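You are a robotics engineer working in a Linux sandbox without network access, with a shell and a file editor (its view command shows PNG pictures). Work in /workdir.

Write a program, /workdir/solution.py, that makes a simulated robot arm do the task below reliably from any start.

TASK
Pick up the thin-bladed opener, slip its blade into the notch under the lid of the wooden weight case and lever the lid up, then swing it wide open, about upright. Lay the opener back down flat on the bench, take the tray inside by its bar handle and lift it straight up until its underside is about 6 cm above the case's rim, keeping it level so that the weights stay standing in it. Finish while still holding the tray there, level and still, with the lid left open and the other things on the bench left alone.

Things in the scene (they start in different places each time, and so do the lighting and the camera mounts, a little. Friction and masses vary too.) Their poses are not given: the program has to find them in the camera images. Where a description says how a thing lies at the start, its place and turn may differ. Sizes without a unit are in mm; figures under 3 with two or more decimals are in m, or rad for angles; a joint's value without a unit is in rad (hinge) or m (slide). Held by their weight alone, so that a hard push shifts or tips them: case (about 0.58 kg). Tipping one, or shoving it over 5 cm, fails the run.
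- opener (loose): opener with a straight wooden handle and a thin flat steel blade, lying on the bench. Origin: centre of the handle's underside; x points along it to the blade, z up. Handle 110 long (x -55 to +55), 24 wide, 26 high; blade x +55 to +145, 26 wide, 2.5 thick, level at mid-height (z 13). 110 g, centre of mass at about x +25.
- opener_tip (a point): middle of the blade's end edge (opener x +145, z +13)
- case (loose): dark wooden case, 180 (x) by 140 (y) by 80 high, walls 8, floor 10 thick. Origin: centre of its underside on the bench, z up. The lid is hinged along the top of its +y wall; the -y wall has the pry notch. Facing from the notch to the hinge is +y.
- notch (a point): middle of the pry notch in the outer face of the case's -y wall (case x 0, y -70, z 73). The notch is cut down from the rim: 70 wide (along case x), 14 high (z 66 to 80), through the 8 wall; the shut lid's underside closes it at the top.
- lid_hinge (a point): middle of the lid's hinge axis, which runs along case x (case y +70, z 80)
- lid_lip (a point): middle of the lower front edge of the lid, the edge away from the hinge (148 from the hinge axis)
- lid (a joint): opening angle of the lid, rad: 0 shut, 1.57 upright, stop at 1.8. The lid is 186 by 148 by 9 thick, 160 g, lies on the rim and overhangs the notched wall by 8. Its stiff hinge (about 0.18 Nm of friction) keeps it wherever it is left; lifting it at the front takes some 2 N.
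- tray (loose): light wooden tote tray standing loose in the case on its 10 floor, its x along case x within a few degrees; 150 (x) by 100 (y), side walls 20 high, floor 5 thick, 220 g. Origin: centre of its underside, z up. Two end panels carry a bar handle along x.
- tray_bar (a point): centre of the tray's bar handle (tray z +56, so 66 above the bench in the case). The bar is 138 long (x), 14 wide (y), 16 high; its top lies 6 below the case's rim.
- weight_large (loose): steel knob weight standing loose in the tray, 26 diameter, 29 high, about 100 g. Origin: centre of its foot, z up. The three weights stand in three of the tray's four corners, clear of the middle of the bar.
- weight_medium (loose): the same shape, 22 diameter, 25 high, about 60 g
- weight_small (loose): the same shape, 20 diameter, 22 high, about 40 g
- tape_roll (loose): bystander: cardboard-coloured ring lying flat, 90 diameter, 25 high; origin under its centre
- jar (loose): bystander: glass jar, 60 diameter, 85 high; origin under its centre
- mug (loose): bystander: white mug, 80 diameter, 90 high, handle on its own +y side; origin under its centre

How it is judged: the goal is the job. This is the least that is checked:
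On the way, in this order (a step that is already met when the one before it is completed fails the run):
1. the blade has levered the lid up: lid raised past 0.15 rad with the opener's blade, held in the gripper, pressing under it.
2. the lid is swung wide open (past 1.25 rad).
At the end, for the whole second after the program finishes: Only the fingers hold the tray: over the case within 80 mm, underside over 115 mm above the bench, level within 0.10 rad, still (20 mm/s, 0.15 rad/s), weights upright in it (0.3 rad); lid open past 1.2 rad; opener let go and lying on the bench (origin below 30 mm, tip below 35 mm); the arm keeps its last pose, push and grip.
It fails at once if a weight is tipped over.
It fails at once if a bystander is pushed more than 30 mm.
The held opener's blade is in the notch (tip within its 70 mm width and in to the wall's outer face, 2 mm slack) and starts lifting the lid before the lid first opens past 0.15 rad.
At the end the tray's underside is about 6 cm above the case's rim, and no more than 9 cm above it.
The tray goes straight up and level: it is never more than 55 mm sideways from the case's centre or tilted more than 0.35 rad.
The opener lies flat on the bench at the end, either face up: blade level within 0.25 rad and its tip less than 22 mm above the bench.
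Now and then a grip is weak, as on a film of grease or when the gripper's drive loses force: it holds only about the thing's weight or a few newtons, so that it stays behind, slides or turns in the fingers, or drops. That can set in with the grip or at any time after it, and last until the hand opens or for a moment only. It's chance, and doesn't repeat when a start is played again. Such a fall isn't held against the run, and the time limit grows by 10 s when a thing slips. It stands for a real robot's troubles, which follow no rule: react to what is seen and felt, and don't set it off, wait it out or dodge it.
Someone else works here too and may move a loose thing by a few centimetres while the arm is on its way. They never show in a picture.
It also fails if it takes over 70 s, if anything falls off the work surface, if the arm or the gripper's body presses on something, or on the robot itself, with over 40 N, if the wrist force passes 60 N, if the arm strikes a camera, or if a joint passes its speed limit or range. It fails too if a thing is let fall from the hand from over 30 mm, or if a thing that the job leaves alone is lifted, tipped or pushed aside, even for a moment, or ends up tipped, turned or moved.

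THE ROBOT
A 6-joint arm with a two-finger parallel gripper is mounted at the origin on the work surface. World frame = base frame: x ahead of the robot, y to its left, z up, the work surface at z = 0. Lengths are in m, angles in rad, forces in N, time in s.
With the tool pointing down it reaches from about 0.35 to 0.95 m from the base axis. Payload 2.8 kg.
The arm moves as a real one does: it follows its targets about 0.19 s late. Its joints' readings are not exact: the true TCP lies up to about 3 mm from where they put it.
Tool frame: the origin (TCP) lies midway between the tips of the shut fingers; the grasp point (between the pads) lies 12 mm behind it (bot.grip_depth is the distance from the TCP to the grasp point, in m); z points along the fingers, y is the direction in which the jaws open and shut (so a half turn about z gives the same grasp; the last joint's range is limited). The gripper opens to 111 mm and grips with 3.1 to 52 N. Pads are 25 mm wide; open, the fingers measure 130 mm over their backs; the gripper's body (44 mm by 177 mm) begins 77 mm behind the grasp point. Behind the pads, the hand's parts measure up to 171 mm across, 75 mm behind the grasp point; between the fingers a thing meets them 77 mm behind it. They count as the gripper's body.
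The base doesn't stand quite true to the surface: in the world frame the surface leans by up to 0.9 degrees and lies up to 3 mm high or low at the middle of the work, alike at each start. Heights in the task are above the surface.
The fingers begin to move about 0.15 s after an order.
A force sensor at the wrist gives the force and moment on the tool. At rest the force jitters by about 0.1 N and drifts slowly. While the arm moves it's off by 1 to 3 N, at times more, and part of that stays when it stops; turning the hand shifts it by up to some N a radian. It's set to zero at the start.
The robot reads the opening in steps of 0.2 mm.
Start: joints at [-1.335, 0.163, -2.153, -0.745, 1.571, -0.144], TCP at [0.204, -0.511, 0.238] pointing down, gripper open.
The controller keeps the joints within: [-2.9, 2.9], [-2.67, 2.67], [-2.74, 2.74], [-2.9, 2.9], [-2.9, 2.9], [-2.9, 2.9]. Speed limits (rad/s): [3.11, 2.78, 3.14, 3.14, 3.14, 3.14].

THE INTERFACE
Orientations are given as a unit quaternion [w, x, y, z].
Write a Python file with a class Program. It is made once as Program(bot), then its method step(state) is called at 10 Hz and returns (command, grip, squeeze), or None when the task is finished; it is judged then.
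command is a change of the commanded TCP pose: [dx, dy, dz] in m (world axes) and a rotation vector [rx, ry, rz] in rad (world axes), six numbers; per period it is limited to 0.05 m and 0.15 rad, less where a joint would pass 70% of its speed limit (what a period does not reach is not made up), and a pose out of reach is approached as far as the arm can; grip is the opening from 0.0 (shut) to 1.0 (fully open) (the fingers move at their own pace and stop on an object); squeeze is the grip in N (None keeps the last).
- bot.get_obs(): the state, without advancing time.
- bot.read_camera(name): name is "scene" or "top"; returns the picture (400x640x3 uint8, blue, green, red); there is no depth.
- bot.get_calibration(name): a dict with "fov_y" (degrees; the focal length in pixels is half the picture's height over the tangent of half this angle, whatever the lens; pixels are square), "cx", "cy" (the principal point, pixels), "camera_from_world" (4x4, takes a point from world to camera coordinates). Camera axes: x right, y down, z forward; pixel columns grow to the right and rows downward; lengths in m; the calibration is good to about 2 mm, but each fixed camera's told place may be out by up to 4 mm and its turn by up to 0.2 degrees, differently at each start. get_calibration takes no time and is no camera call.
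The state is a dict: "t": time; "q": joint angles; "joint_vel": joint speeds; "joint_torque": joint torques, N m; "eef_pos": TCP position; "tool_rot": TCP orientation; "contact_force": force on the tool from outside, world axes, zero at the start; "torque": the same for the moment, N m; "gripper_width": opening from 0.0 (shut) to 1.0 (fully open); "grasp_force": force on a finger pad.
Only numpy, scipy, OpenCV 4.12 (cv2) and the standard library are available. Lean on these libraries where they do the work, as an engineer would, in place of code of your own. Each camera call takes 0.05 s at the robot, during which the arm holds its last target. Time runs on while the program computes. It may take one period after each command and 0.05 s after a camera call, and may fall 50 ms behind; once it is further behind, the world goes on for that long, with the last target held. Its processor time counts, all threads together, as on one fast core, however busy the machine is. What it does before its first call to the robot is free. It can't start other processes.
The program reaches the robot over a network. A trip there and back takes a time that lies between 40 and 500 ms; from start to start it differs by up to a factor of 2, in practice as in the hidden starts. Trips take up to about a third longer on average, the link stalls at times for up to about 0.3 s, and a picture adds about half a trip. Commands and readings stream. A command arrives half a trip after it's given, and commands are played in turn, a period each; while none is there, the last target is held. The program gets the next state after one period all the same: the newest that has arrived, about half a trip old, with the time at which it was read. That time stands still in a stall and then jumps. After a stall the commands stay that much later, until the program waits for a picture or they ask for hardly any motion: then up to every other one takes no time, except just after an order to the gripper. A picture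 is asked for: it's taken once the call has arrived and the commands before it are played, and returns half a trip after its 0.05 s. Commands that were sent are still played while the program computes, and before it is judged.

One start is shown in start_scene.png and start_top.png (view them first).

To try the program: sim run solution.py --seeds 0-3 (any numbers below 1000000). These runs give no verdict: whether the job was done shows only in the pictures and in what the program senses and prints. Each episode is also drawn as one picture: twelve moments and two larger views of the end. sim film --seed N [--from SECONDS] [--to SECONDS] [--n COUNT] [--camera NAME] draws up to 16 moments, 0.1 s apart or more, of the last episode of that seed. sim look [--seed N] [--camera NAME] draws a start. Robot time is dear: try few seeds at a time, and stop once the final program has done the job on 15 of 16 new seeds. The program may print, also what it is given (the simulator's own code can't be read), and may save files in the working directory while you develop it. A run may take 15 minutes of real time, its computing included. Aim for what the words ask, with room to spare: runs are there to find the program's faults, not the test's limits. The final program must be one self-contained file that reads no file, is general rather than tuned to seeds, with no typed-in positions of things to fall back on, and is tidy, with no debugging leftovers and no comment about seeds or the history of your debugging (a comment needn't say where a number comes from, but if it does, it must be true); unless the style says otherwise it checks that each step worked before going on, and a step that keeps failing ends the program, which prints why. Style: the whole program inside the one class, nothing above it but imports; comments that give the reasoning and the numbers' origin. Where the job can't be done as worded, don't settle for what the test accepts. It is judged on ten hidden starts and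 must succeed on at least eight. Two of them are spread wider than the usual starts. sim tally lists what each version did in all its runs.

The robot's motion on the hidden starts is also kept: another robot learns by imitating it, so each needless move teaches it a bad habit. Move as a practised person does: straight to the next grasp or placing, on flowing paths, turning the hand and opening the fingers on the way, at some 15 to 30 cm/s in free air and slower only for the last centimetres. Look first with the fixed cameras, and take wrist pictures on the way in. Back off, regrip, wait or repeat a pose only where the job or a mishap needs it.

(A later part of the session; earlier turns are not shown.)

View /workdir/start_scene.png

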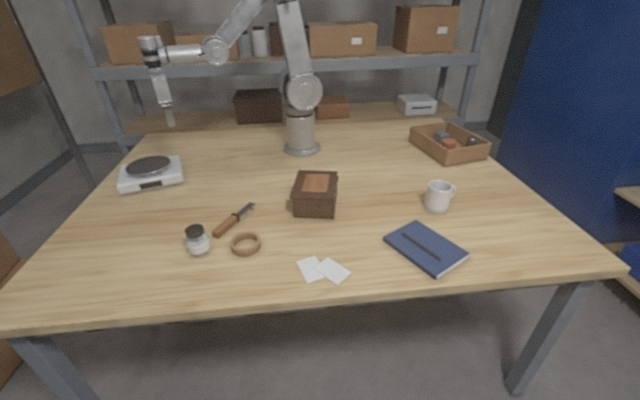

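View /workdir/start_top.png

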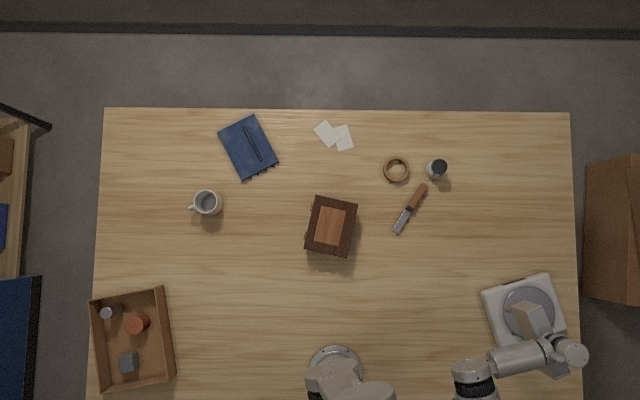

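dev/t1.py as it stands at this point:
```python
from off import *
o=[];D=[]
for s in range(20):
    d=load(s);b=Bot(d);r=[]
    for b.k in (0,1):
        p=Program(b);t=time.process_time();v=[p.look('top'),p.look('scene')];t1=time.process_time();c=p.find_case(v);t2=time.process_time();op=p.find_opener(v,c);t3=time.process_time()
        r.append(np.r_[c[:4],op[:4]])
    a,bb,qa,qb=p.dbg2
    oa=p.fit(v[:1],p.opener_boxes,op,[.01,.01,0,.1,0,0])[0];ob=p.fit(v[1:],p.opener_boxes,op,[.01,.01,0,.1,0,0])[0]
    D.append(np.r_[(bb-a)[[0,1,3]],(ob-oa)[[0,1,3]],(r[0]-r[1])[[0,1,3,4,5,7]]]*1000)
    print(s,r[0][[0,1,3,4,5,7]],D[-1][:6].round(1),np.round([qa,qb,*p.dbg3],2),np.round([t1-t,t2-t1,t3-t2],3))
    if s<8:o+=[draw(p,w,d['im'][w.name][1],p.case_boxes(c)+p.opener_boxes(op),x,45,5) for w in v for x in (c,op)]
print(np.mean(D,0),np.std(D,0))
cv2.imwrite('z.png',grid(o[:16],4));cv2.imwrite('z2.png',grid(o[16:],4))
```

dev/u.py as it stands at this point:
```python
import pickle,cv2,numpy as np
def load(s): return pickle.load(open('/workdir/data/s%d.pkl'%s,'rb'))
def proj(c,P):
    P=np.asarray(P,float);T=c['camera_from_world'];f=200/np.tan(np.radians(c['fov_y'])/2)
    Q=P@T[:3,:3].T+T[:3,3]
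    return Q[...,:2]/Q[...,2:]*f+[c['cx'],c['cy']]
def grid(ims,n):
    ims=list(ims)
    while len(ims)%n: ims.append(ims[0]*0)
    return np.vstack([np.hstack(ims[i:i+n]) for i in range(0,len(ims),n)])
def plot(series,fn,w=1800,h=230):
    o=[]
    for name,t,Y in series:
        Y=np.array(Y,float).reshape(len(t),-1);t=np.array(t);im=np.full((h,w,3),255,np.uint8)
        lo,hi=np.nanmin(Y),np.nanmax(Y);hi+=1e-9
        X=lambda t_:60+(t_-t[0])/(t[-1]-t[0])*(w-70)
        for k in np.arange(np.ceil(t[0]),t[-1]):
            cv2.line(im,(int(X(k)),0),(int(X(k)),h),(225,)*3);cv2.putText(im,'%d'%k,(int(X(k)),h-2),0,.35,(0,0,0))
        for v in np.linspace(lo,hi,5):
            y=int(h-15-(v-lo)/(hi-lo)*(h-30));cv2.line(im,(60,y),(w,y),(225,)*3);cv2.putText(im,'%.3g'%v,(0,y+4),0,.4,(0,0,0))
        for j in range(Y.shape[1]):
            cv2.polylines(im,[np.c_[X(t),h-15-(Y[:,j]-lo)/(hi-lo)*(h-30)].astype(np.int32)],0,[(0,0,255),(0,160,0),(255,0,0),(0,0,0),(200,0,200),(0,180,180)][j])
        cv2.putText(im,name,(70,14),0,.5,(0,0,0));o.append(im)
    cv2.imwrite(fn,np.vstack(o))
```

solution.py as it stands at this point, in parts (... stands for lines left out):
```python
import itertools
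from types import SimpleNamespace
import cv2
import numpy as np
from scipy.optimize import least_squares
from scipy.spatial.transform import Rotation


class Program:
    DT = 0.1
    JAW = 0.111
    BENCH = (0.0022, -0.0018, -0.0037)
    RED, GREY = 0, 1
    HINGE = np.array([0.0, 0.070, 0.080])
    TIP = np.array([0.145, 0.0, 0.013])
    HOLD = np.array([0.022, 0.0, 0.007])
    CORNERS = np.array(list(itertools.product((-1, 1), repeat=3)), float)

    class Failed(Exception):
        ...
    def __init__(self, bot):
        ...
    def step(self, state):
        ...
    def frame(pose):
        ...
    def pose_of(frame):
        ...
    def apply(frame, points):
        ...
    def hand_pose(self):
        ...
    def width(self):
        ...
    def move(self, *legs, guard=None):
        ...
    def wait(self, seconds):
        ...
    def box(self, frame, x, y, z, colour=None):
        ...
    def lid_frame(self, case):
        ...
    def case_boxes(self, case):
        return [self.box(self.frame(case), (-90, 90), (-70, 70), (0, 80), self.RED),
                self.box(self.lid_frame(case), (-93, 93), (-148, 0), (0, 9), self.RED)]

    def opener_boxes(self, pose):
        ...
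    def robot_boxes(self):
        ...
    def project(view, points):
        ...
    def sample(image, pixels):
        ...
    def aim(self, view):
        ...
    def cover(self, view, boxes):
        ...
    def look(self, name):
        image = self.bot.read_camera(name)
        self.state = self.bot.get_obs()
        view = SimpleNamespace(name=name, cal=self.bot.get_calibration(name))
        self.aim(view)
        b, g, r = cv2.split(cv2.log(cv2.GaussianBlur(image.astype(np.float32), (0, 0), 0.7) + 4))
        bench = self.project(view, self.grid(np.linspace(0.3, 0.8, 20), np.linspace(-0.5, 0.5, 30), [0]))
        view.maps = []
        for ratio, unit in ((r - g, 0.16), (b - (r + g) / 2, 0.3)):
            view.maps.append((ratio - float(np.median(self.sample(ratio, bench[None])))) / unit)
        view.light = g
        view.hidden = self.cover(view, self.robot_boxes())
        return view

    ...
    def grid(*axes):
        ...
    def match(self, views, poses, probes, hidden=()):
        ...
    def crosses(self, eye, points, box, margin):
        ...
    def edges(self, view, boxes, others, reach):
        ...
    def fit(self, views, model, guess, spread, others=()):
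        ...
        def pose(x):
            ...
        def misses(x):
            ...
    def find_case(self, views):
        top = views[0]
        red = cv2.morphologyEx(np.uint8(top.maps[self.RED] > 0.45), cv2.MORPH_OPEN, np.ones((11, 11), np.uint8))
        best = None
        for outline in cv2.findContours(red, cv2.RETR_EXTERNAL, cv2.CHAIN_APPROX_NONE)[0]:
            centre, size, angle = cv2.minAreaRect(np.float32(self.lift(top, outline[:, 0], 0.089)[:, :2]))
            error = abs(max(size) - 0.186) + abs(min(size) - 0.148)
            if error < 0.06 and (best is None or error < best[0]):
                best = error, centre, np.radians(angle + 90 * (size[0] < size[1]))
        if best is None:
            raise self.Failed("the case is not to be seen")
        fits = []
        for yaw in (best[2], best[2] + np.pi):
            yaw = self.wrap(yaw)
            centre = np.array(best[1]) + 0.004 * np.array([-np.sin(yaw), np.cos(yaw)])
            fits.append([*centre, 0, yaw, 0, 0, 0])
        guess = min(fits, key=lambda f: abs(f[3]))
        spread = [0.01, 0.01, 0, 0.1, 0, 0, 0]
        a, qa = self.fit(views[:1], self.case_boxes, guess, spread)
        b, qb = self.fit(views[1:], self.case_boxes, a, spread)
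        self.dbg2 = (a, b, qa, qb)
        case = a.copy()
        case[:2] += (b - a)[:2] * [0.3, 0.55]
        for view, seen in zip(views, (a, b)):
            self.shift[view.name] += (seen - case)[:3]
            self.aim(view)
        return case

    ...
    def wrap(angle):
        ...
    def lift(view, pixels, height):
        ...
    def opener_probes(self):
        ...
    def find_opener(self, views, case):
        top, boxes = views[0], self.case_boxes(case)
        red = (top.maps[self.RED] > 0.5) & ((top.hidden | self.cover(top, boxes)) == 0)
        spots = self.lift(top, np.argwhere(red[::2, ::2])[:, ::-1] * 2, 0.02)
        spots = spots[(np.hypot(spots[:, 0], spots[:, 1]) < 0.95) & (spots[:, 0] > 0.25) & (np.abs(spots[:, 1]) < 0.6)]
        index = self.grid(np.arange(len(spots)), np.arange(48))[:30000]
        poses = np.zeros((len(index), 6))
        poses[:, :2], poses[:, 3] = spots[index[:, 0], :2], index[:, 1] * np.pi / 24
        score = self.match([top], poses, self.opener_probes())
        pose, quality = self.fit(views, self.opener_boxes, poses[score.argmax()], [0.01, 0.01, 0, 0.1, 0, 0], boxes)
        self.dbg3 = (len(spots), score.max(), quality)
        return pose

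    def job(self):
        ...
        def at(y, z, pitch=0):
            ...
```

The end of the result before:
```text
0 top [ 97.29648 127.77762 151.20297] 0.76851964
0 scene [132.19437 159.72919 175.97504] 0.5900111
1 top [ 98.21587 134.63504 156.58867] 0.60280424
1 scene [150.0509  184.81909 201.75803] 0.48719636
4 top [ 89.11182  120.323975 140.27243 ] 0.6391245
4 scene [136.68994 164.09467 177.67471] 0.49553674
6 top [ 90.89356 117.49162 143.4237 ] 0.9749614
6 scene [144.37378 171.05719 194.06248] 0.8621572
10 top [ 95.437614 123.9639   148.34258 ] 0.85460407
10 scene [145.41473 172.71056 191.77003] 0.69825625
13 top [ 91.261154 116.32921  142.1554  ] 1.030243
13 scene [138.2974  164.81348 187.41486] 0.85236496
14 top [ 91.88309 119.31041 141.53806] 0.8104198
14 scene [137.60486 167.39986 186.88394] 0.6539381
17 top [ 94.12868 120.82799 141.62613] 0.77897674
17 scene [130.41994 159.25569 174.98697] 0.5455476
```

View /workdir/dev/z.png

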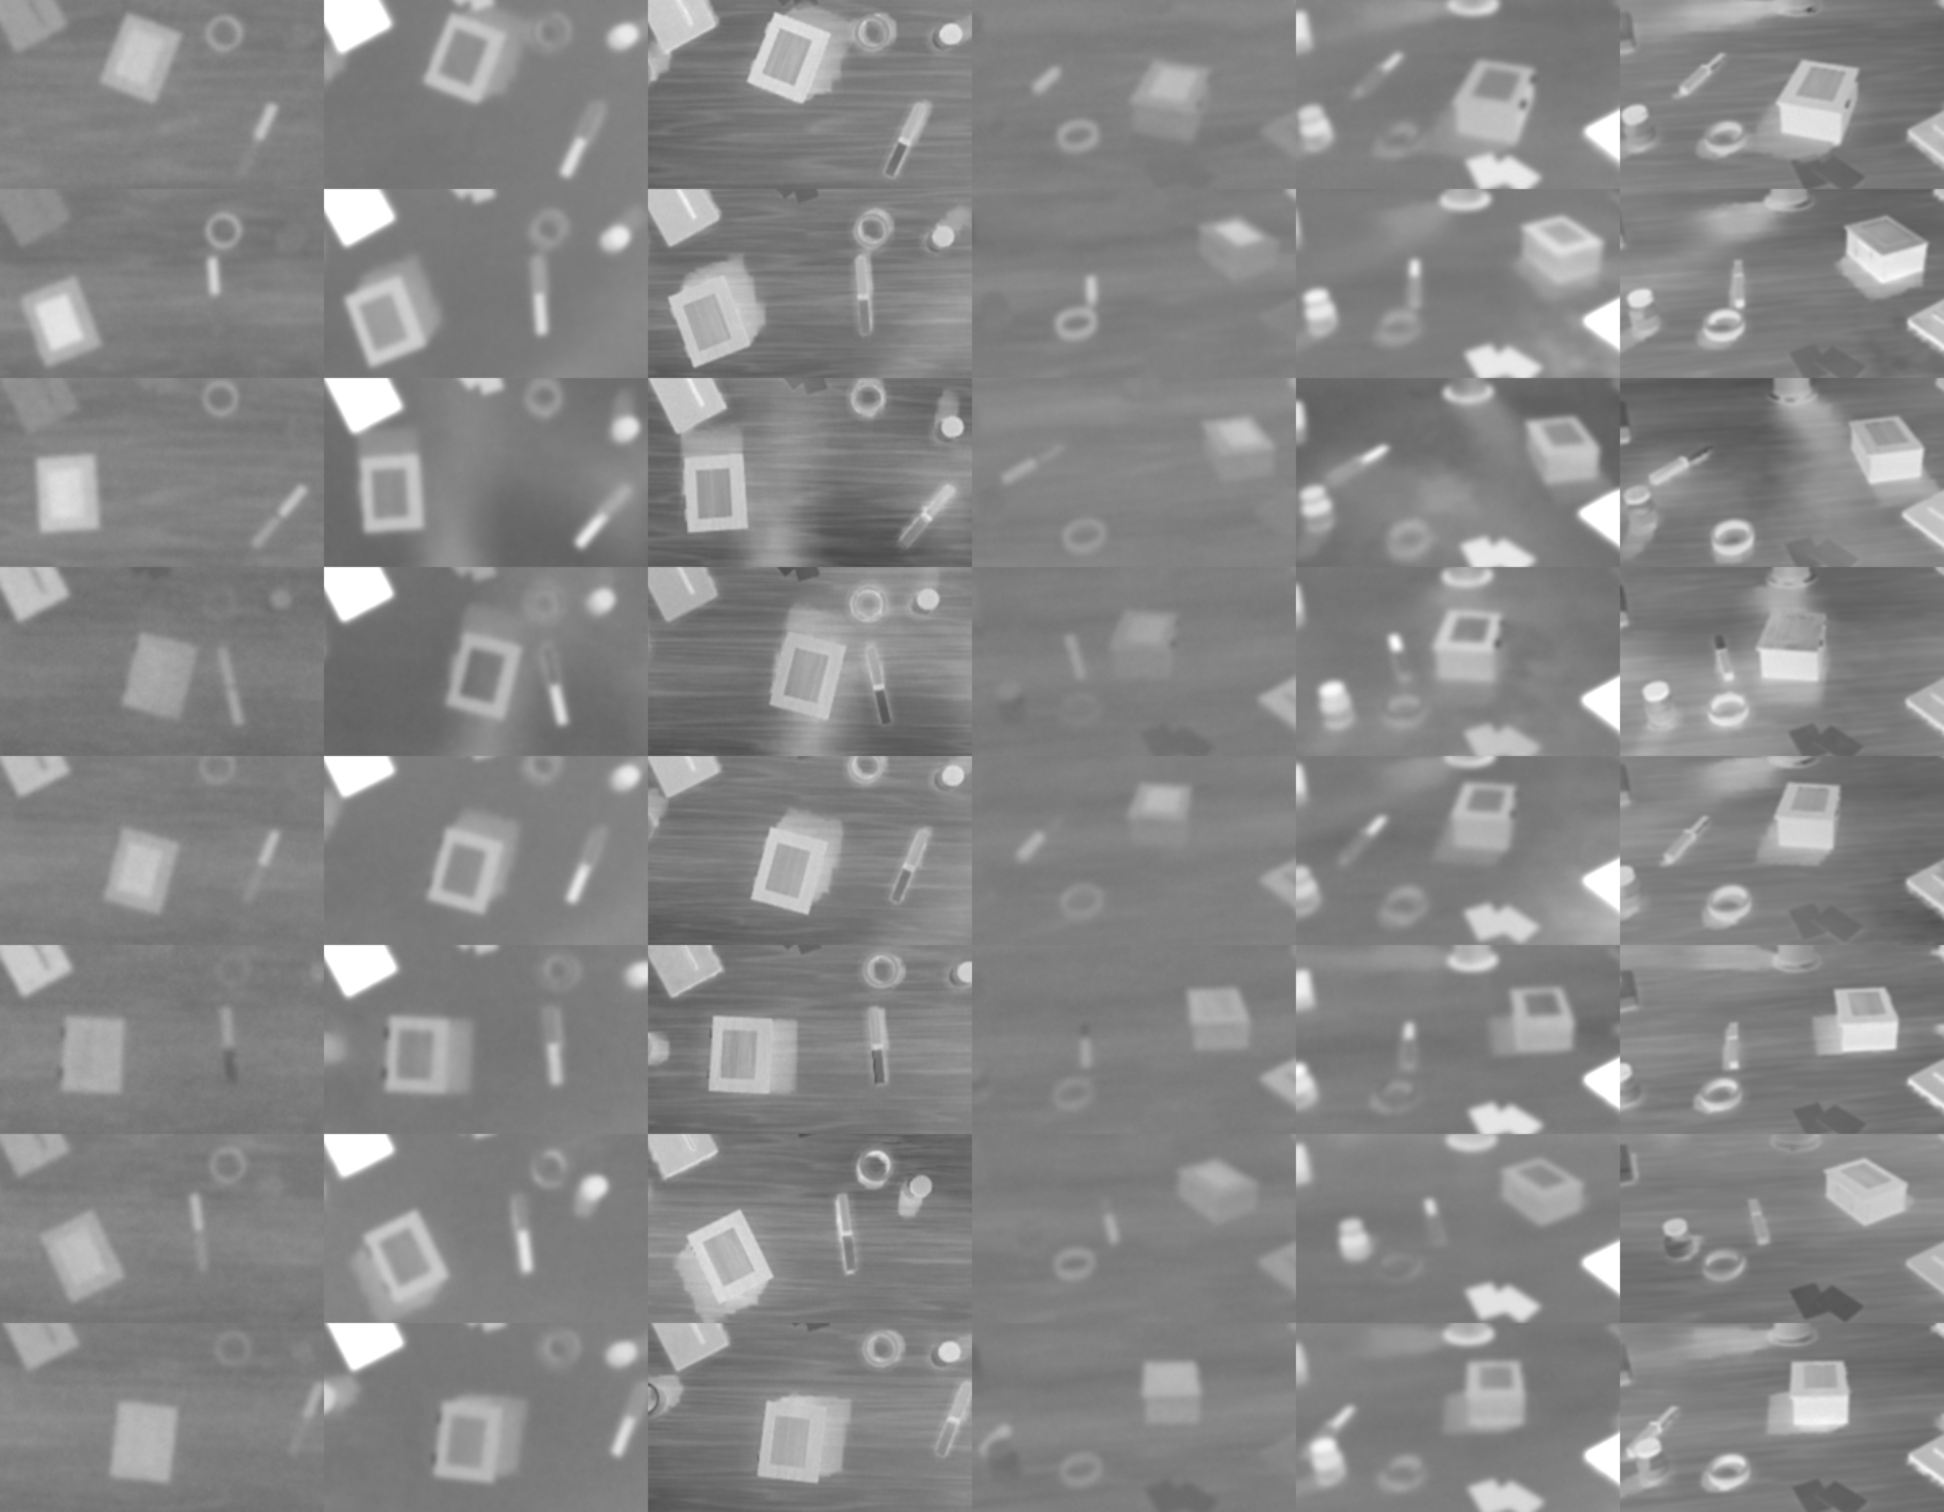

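```bash
cd /workdir; python3 - <<'E'
s=open('solution.py').read()
a=s.index("        b, g, r = cv2.split(cv2.log");b=s.index("        view.hidden =")
s=s[:a]+'''        image = cv2.GaussianBlur(image.astype(np.float32), (0, 0), 0.7) + 4
        bench = self.project(view, self.grid(np.linspace(0.3, 0.8, 20), np.linspace(-0.5, 0.5, 30), [0]))
        b0, g0, r0 = np.median(self.sample(image, bench[None])[0], axis=0)
        b, g, r = cv2.split(image)
        hue = (r - g - (g - b) * (r0 - g0) / (g0 - b0)) / g0
        red = np.log(r / g * g0 / r0) / 0.28 + hue / 0.2
        grey = np.log(b / b0 / np.sqrt(r * g / (r0 * g0))) / 0.3
        view.maps = [red, grey, 1.6 * (1 - g / g0) + 0.3 * red]
'''+s[b:]
s=s.replace("RED, GREY = 0, 1","RED, GREY, DARK = 0, 1, 2").replace("(0, 80), self.RED","(0, 80), self.DARK").replace("(0, 9), self.RED","(0, 9), self.DARK").replace("top.maps[self.RED] > 0.45","top.maps[self.RED] > 0.35").replace("top.maps[self.RED] > 0.5","top.maps[self.RED] > 0.4")
open('solution.py','w').write(s)
E
cd dev; python3 t1.py
```

View /workdir/dev/z2.png

```text
0 [ 0.6347  0.0221 -0.3766  0.4702 -0.2953  2.6687] [-11.7   0.3  -6.   -6.3  -0.5 -28.2] [  0.86   0.87 183.     0.9    0.73] [0.007 0.014 0.038]
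1 [ 0.4569  0.2297  0.3565  0.5573 -0.1615  3.1775] [  9.1  -8.2  -6.8  -7.5   0.5 -11.2] [  0.73   0.97 165.     0.93   0.77] [0.007 0.015 0.038]
2 [ 0.5633  0.0805 -0.1565  0.5315 -0.2652  2.5362] [ -2.3   1.7  -5.   -1.2   4.7 -23.3] [  0.89   0.95 166.     0.85   0.66] [0.007 0.015 0.037]
3 [ 0.5887 -0.0134 -0.0264  0.6046 -0.301   3.2005] [  2.4   2.7  -9.5  -6.3  -0.8 -23.8] [ 0.74  0.85 99.    0.83  0.59] [0.007 0.014 0.028]
4 [ 0.494   0.2226  0.0843  0.4777 -0.3481  2.4335] [ -4.1   0.5  10.1   1.9  -2.5 -47.8] [  0.93   0.91 156.     0.91   0.71] [0.006 0.015 0.034]
5 [ 0.5291  0.2441  0.0754  0.5451 -0.252   3.1051] [-1.  -1.5 -4.9 -1.2 -2.6  4.6] [ 0.95  1.   81.    0.9   0.63] [0.007 0.014 0.025]
6 [ 0.5188 -0.0258 -0.2388  0.5335 -0.2059  3.3569] [  3.8   1.6   2.   -1.   -1.  -14.1] [ 0.6   0.51 74.    0.7   0.51] [0.007 0.014 0.023]
7 [ 0.5473  0.1509 -0.0449  0.4798 -0.2014  2.1918] [ -1.    4.4 -11.6  -2.9   3.7  10.8] [ 0.79  0.94 91.    0.79  0.54] [0.007 0.014 0.027]
8 [ 0.5205  0.2167  0.2161  0.5693 -0.3752  2.2314] [ 10.   -1.3  -0.9  -4.5  -3.7 -77.1] [  1.     0.96 116.     0.9    0.51] [0.007 0.014 0.03 ]
9 [ 0.6265  0.0472 -0.0096  0.5761 -0.3139  3.1475] [-7.9  1.  -1.9 -1.9 -0.1 -5.4] [  0.99   0.99 186.     0.91   0.7 ] [0.007 0.015 0.039]
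10 [ 0.476   0.0179 -0.2402  0.5333 -0.3152  2.7609] [  4.    1.9   1.3  -4.3   4.  -52.2] [  0.61   0.75 117.     0.88   0.55] [0.009 0.014 0.03 ]
11 [ 0.6153  0.0987 -0.277   0.4357 -0.4032  2.3614] [  3.   -2.5  -1.7  -1.8  -0.3 -47.5] [  0.94   0.96 152.     0.92   0.72] [0.01  0.014 0.035]
12 [ 0.5218  0.1704 -0.0496  0.5831 -0.1906  2.5557] [  9.3  -3.3   2.6  -6.9   2.9 -55.2] [  0.92   0.81 184.     0.91   0.71] [0.01  0.014 0.043]
13 [ 0.5051  0.1529 -0.0611  0.5636 -0.1955  3.2001] [-1.4 -0.1  3.8 -4.2 -2.1 -4.1] [ 0.67  0.86 71.    0.67  0.44] [0.01  0.015 0.025]
14 [ 0.4511  0.1661  0.482   0.5589 -0.1237  3.2996] [ 4.7 -2.4 -2.9 -2.9  1.9  5.8] [  0.82   0.94 116.     0.86   0.58] [0.01  0.015 0.032]
15 [ 0.5251  0.2573  0.0082  0.4784 -0.3851  2.878 ] [  4.8  -3.4   4.1  -5.7   3.6 -25.7] [ 0.8   1.   92.    0.77  0.62] [0.01  0.015 0.027]
16 [ 0.4176  0.2097  0.1474  0.513  -0.2206  2.6165] [  9.6   4.4  -2.   -0.3   1.9 -71. ] [  0.96   1.   164.     0.87   0.69] [0.01  0.015 0.04 ]
17 [ 0.4777  0.0396 -0.0928  0.5801 -0.3946  2.7652] [ 11.5  -6.6 -13.2  -4.9   0.2 -77.9] [ 0.48  0.91 88.    0.78  0.49] [0.01  0.016 0.025]
18 [ 0.543   0.1124 -0.2355  0.5976 -0.1743  3.2928] [ 7.4  0.8 -0.4  0.3  0.9 -7.7] [  0.91   0.66 109.     0.76   0.53] [0.01  0.015 0.028]
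19 [ 0.527   0.0755 -0.5377  0.5008 -0.2529  2.9604] [ -5.1  -1.8  -2.6  -9.1  -1.1 -14.9] [  0.83   0.94 160.     0.87   0.72] [0.01  0.014 0.039]
[  2.2543  -0.5855  -2.27    -3.5266   0.4748 -28.3025  -0.0234   0.0027  -0.06    -0.0792  -0.0065  -0.2787] [ 6.2782  3.1773  5.4675  2.8223  2.3466 27.1473  0.0685  0.1093  1.0713  0.5441  0.1559  1.7049]
```

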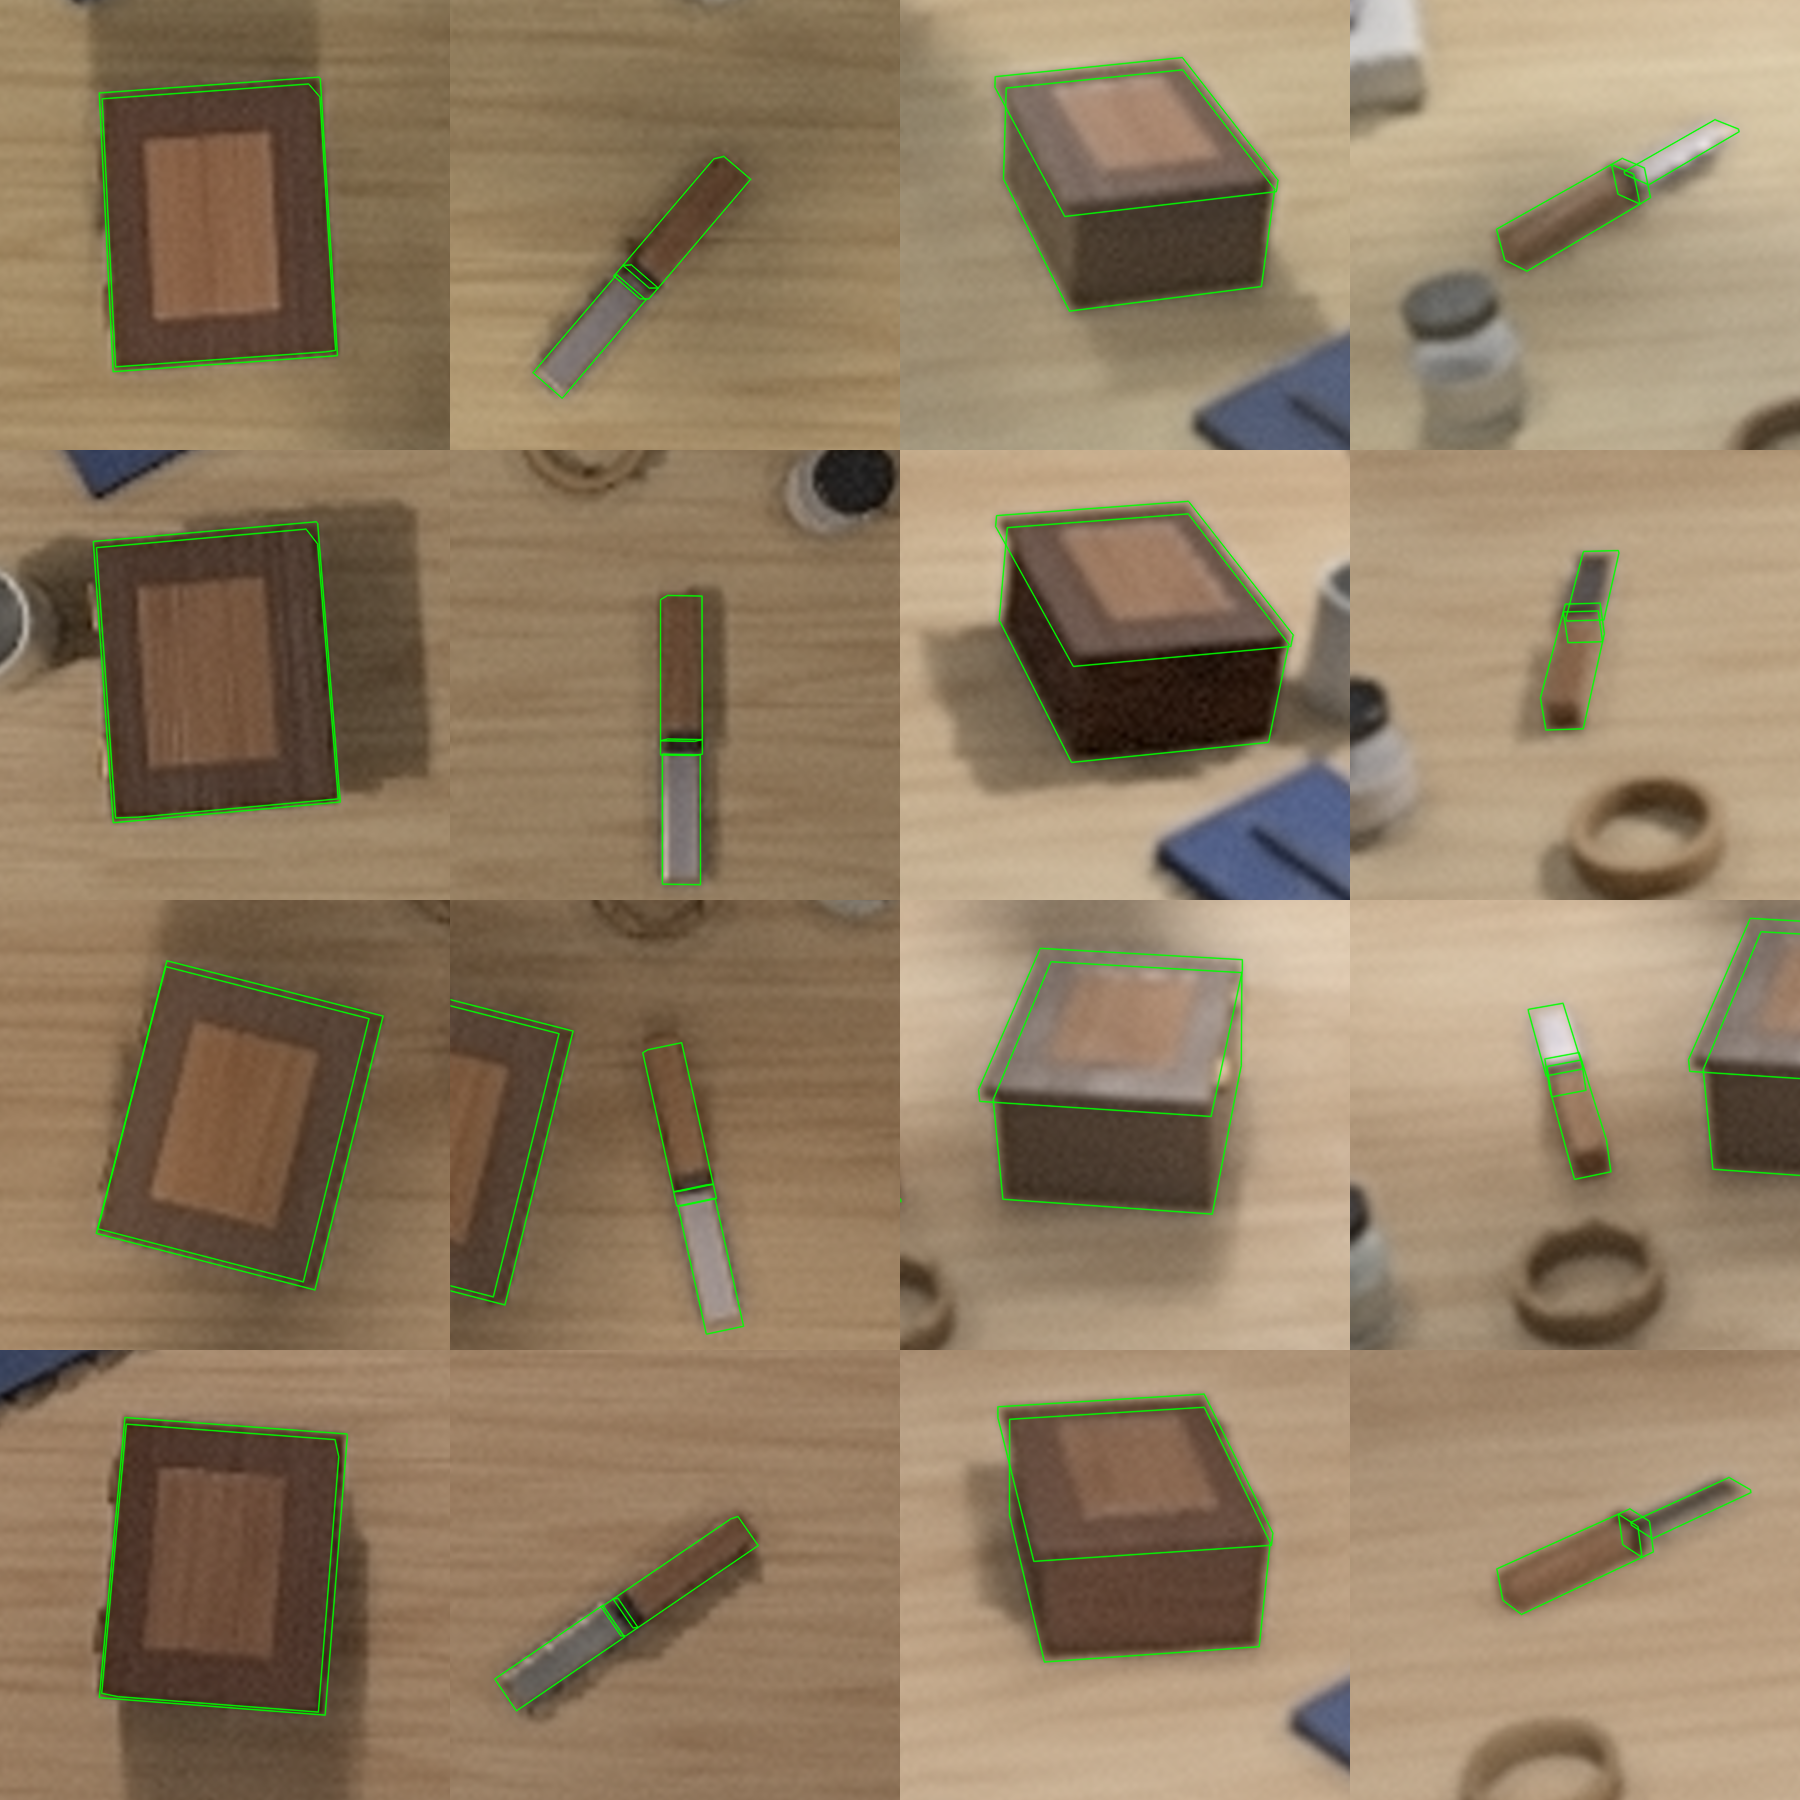

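```bash
cd /workdir; mkdir -p logs; cat > dev/tail.py <<'E'


import os as _os, pickle as _pk, time as _time
_Base = Program
class _Spy:
    def __init__(s, bot): s.b = bot; s.shots = []; s.grip_depth = bot.grip_depth
    def get_obs(s): return s.b.get_obs()
    def get_calibration(s, n): return s.b.get_calibration(n)
    def read_camera(s, n):
        im = s.b.read_camera(n); r = ('shot', n, im, s.b.get_calibration(n), s.b.get_obs())
        _pk.dump(r, s.f); return im
class Program(_Base):
    def __init__(s, bot):
        spy = _Spy(bot); spy.f = s._f = open('/workdir/logs/p%d.pkl' % _os.getpid(), 'wb')
        print('pid', _os.getpid()); _Base.__init__(s, spy)
    def step(s, st):
        t = _time.process_time(); r = _Base.step(s, st)
        g, names = s.script, []
        while g is not None and g.gi_frame is not None:
            names.append(g.gi_code.co_name); g = g.gi_yieldfrom
        _pk.dump(('step', st, s.target.copy(), r, '/'.join(names[1:]), _time.process_time() - t,
                  {k: np.array(v) for k, v in vars(s).items() if k in ('case', 'opener', 'hold', 'tray')}, dict(s.shift)), s._f); s._f.flush()
        return r
E
cat > dev/go.sh <<'E'
#!/bin/bash
cd /workdir; cat solution.py dev/tail.py $2 > dev/logged.py
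sim run dev/logged.py --seeds $1 > dev/last.log 2>&1
python3 - <<'P'
import re,os
t=open('dev/last.log').read()
for s,p in re.findall(r'seed (\d+):.*?pid (\d+)',t,re.S):
    if os.path.exists('logs/p%s.pkl'%p): os.rename('logs/p%s.pkl'%p,'logs/s%s.pkl'%s)
print('\n'.join(l for l in t.split('\n') if 'pid ' not in l and 'printed:' not in l))
P
cat dev/last.log >> dev/all.log
E
chmod +x dev/go.sh; cat >> dev/u.py <<'E'
def rd(s):
    f=open('/workdir/logs/s%s.pkl'%s,'rb');o=[]
    while 1:
        try:o.append(pickle.load(f))
        except Exception:return o
E
cat > dev/pl.py <<'E'
from u import *
import sys
L=[r for r in rd(sys.argv[1]) if r[0]=='step']
if len(sys.argv)>2: L=[r for r in L if float(sys.argv[2])<=r[1]['t']<=float(sys.argv[3])]
g=lambda k:np.array([r[1][k] for r in L]);t=g('t')
plot([('pos',t,g('eef_pos')-g('eef_pos').mean(0)),('speed',t[1:],np.linalg.norm(np.diff(g('eef_pos'),axis=0),axis=1)/np.maximum(np.diff(t),.05)),('F',t,np.clip(g('contact_force'),-10,10)),('T',t,np.clip(g('torque'),-1,1)),('w',t,np.minimum(g('gripper_width')*111,65)),('gf',t,g('grasp_force')),('cpu',t,[r[5] for r in L])],'z.png',h=200)
E
cat > dev/shots.py <<'E'
from u import *
import sys
S=[r for r in rd(sys.argv[1]) if r[0]=='shot']
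o=[]
for _,n,im,c,st in S:
    q=np.int32(proj(c,st['eef_pos']+[0,.05,0]))-[80,65]
    a=cv2.warpAffine(im,np.array([[3,0,-q[0]*3],[0,3,-q[1]*3]],float),(480,390),flags=2)
    cv2.putText(a,'%.1f'%st['t'],(5,20),0,.6,(0,255,255));o.append(a)
cv2.imwrite('z2.png',grid(o[2:],4))
E
dev/go.sh 2,7; cd dev; python3 pl.py 2; python3 shots.py 2
```

View /workdir/dev/z.png

View /workdir/dev/z2.png

```text
seed 2: ran (20.97 s, 0.05 s of it while the program computed)
  peaks (forces smoothed over 0.04 s; joint_speed as a share of its limit): {'wrist_N': 6.85, 'joint_speed': 0.48}; upsets: ['opener was moved 19 mm at 1.8 s']
    [ 0.00074752 -0.00362047  0.00338793 -0.00361542 -0.00186983  0.00117807]
seed 7: ran (20.89 s)
  peaks (forces smoothed over 0.04 s; joint_speed as a share of its limit): {'wrist_N': 7.33, 'joint_speed': 0.44}
    [-0.00051598 -0.00268042  0.00217111 -0.00321592 -0.00089702 -0.00192378]
seed 2 drawn, picture: /workdir/pics/film_25_2.png
seed 7 drawn, picture: /workdir/pics/film_25_7.png
2 run
```

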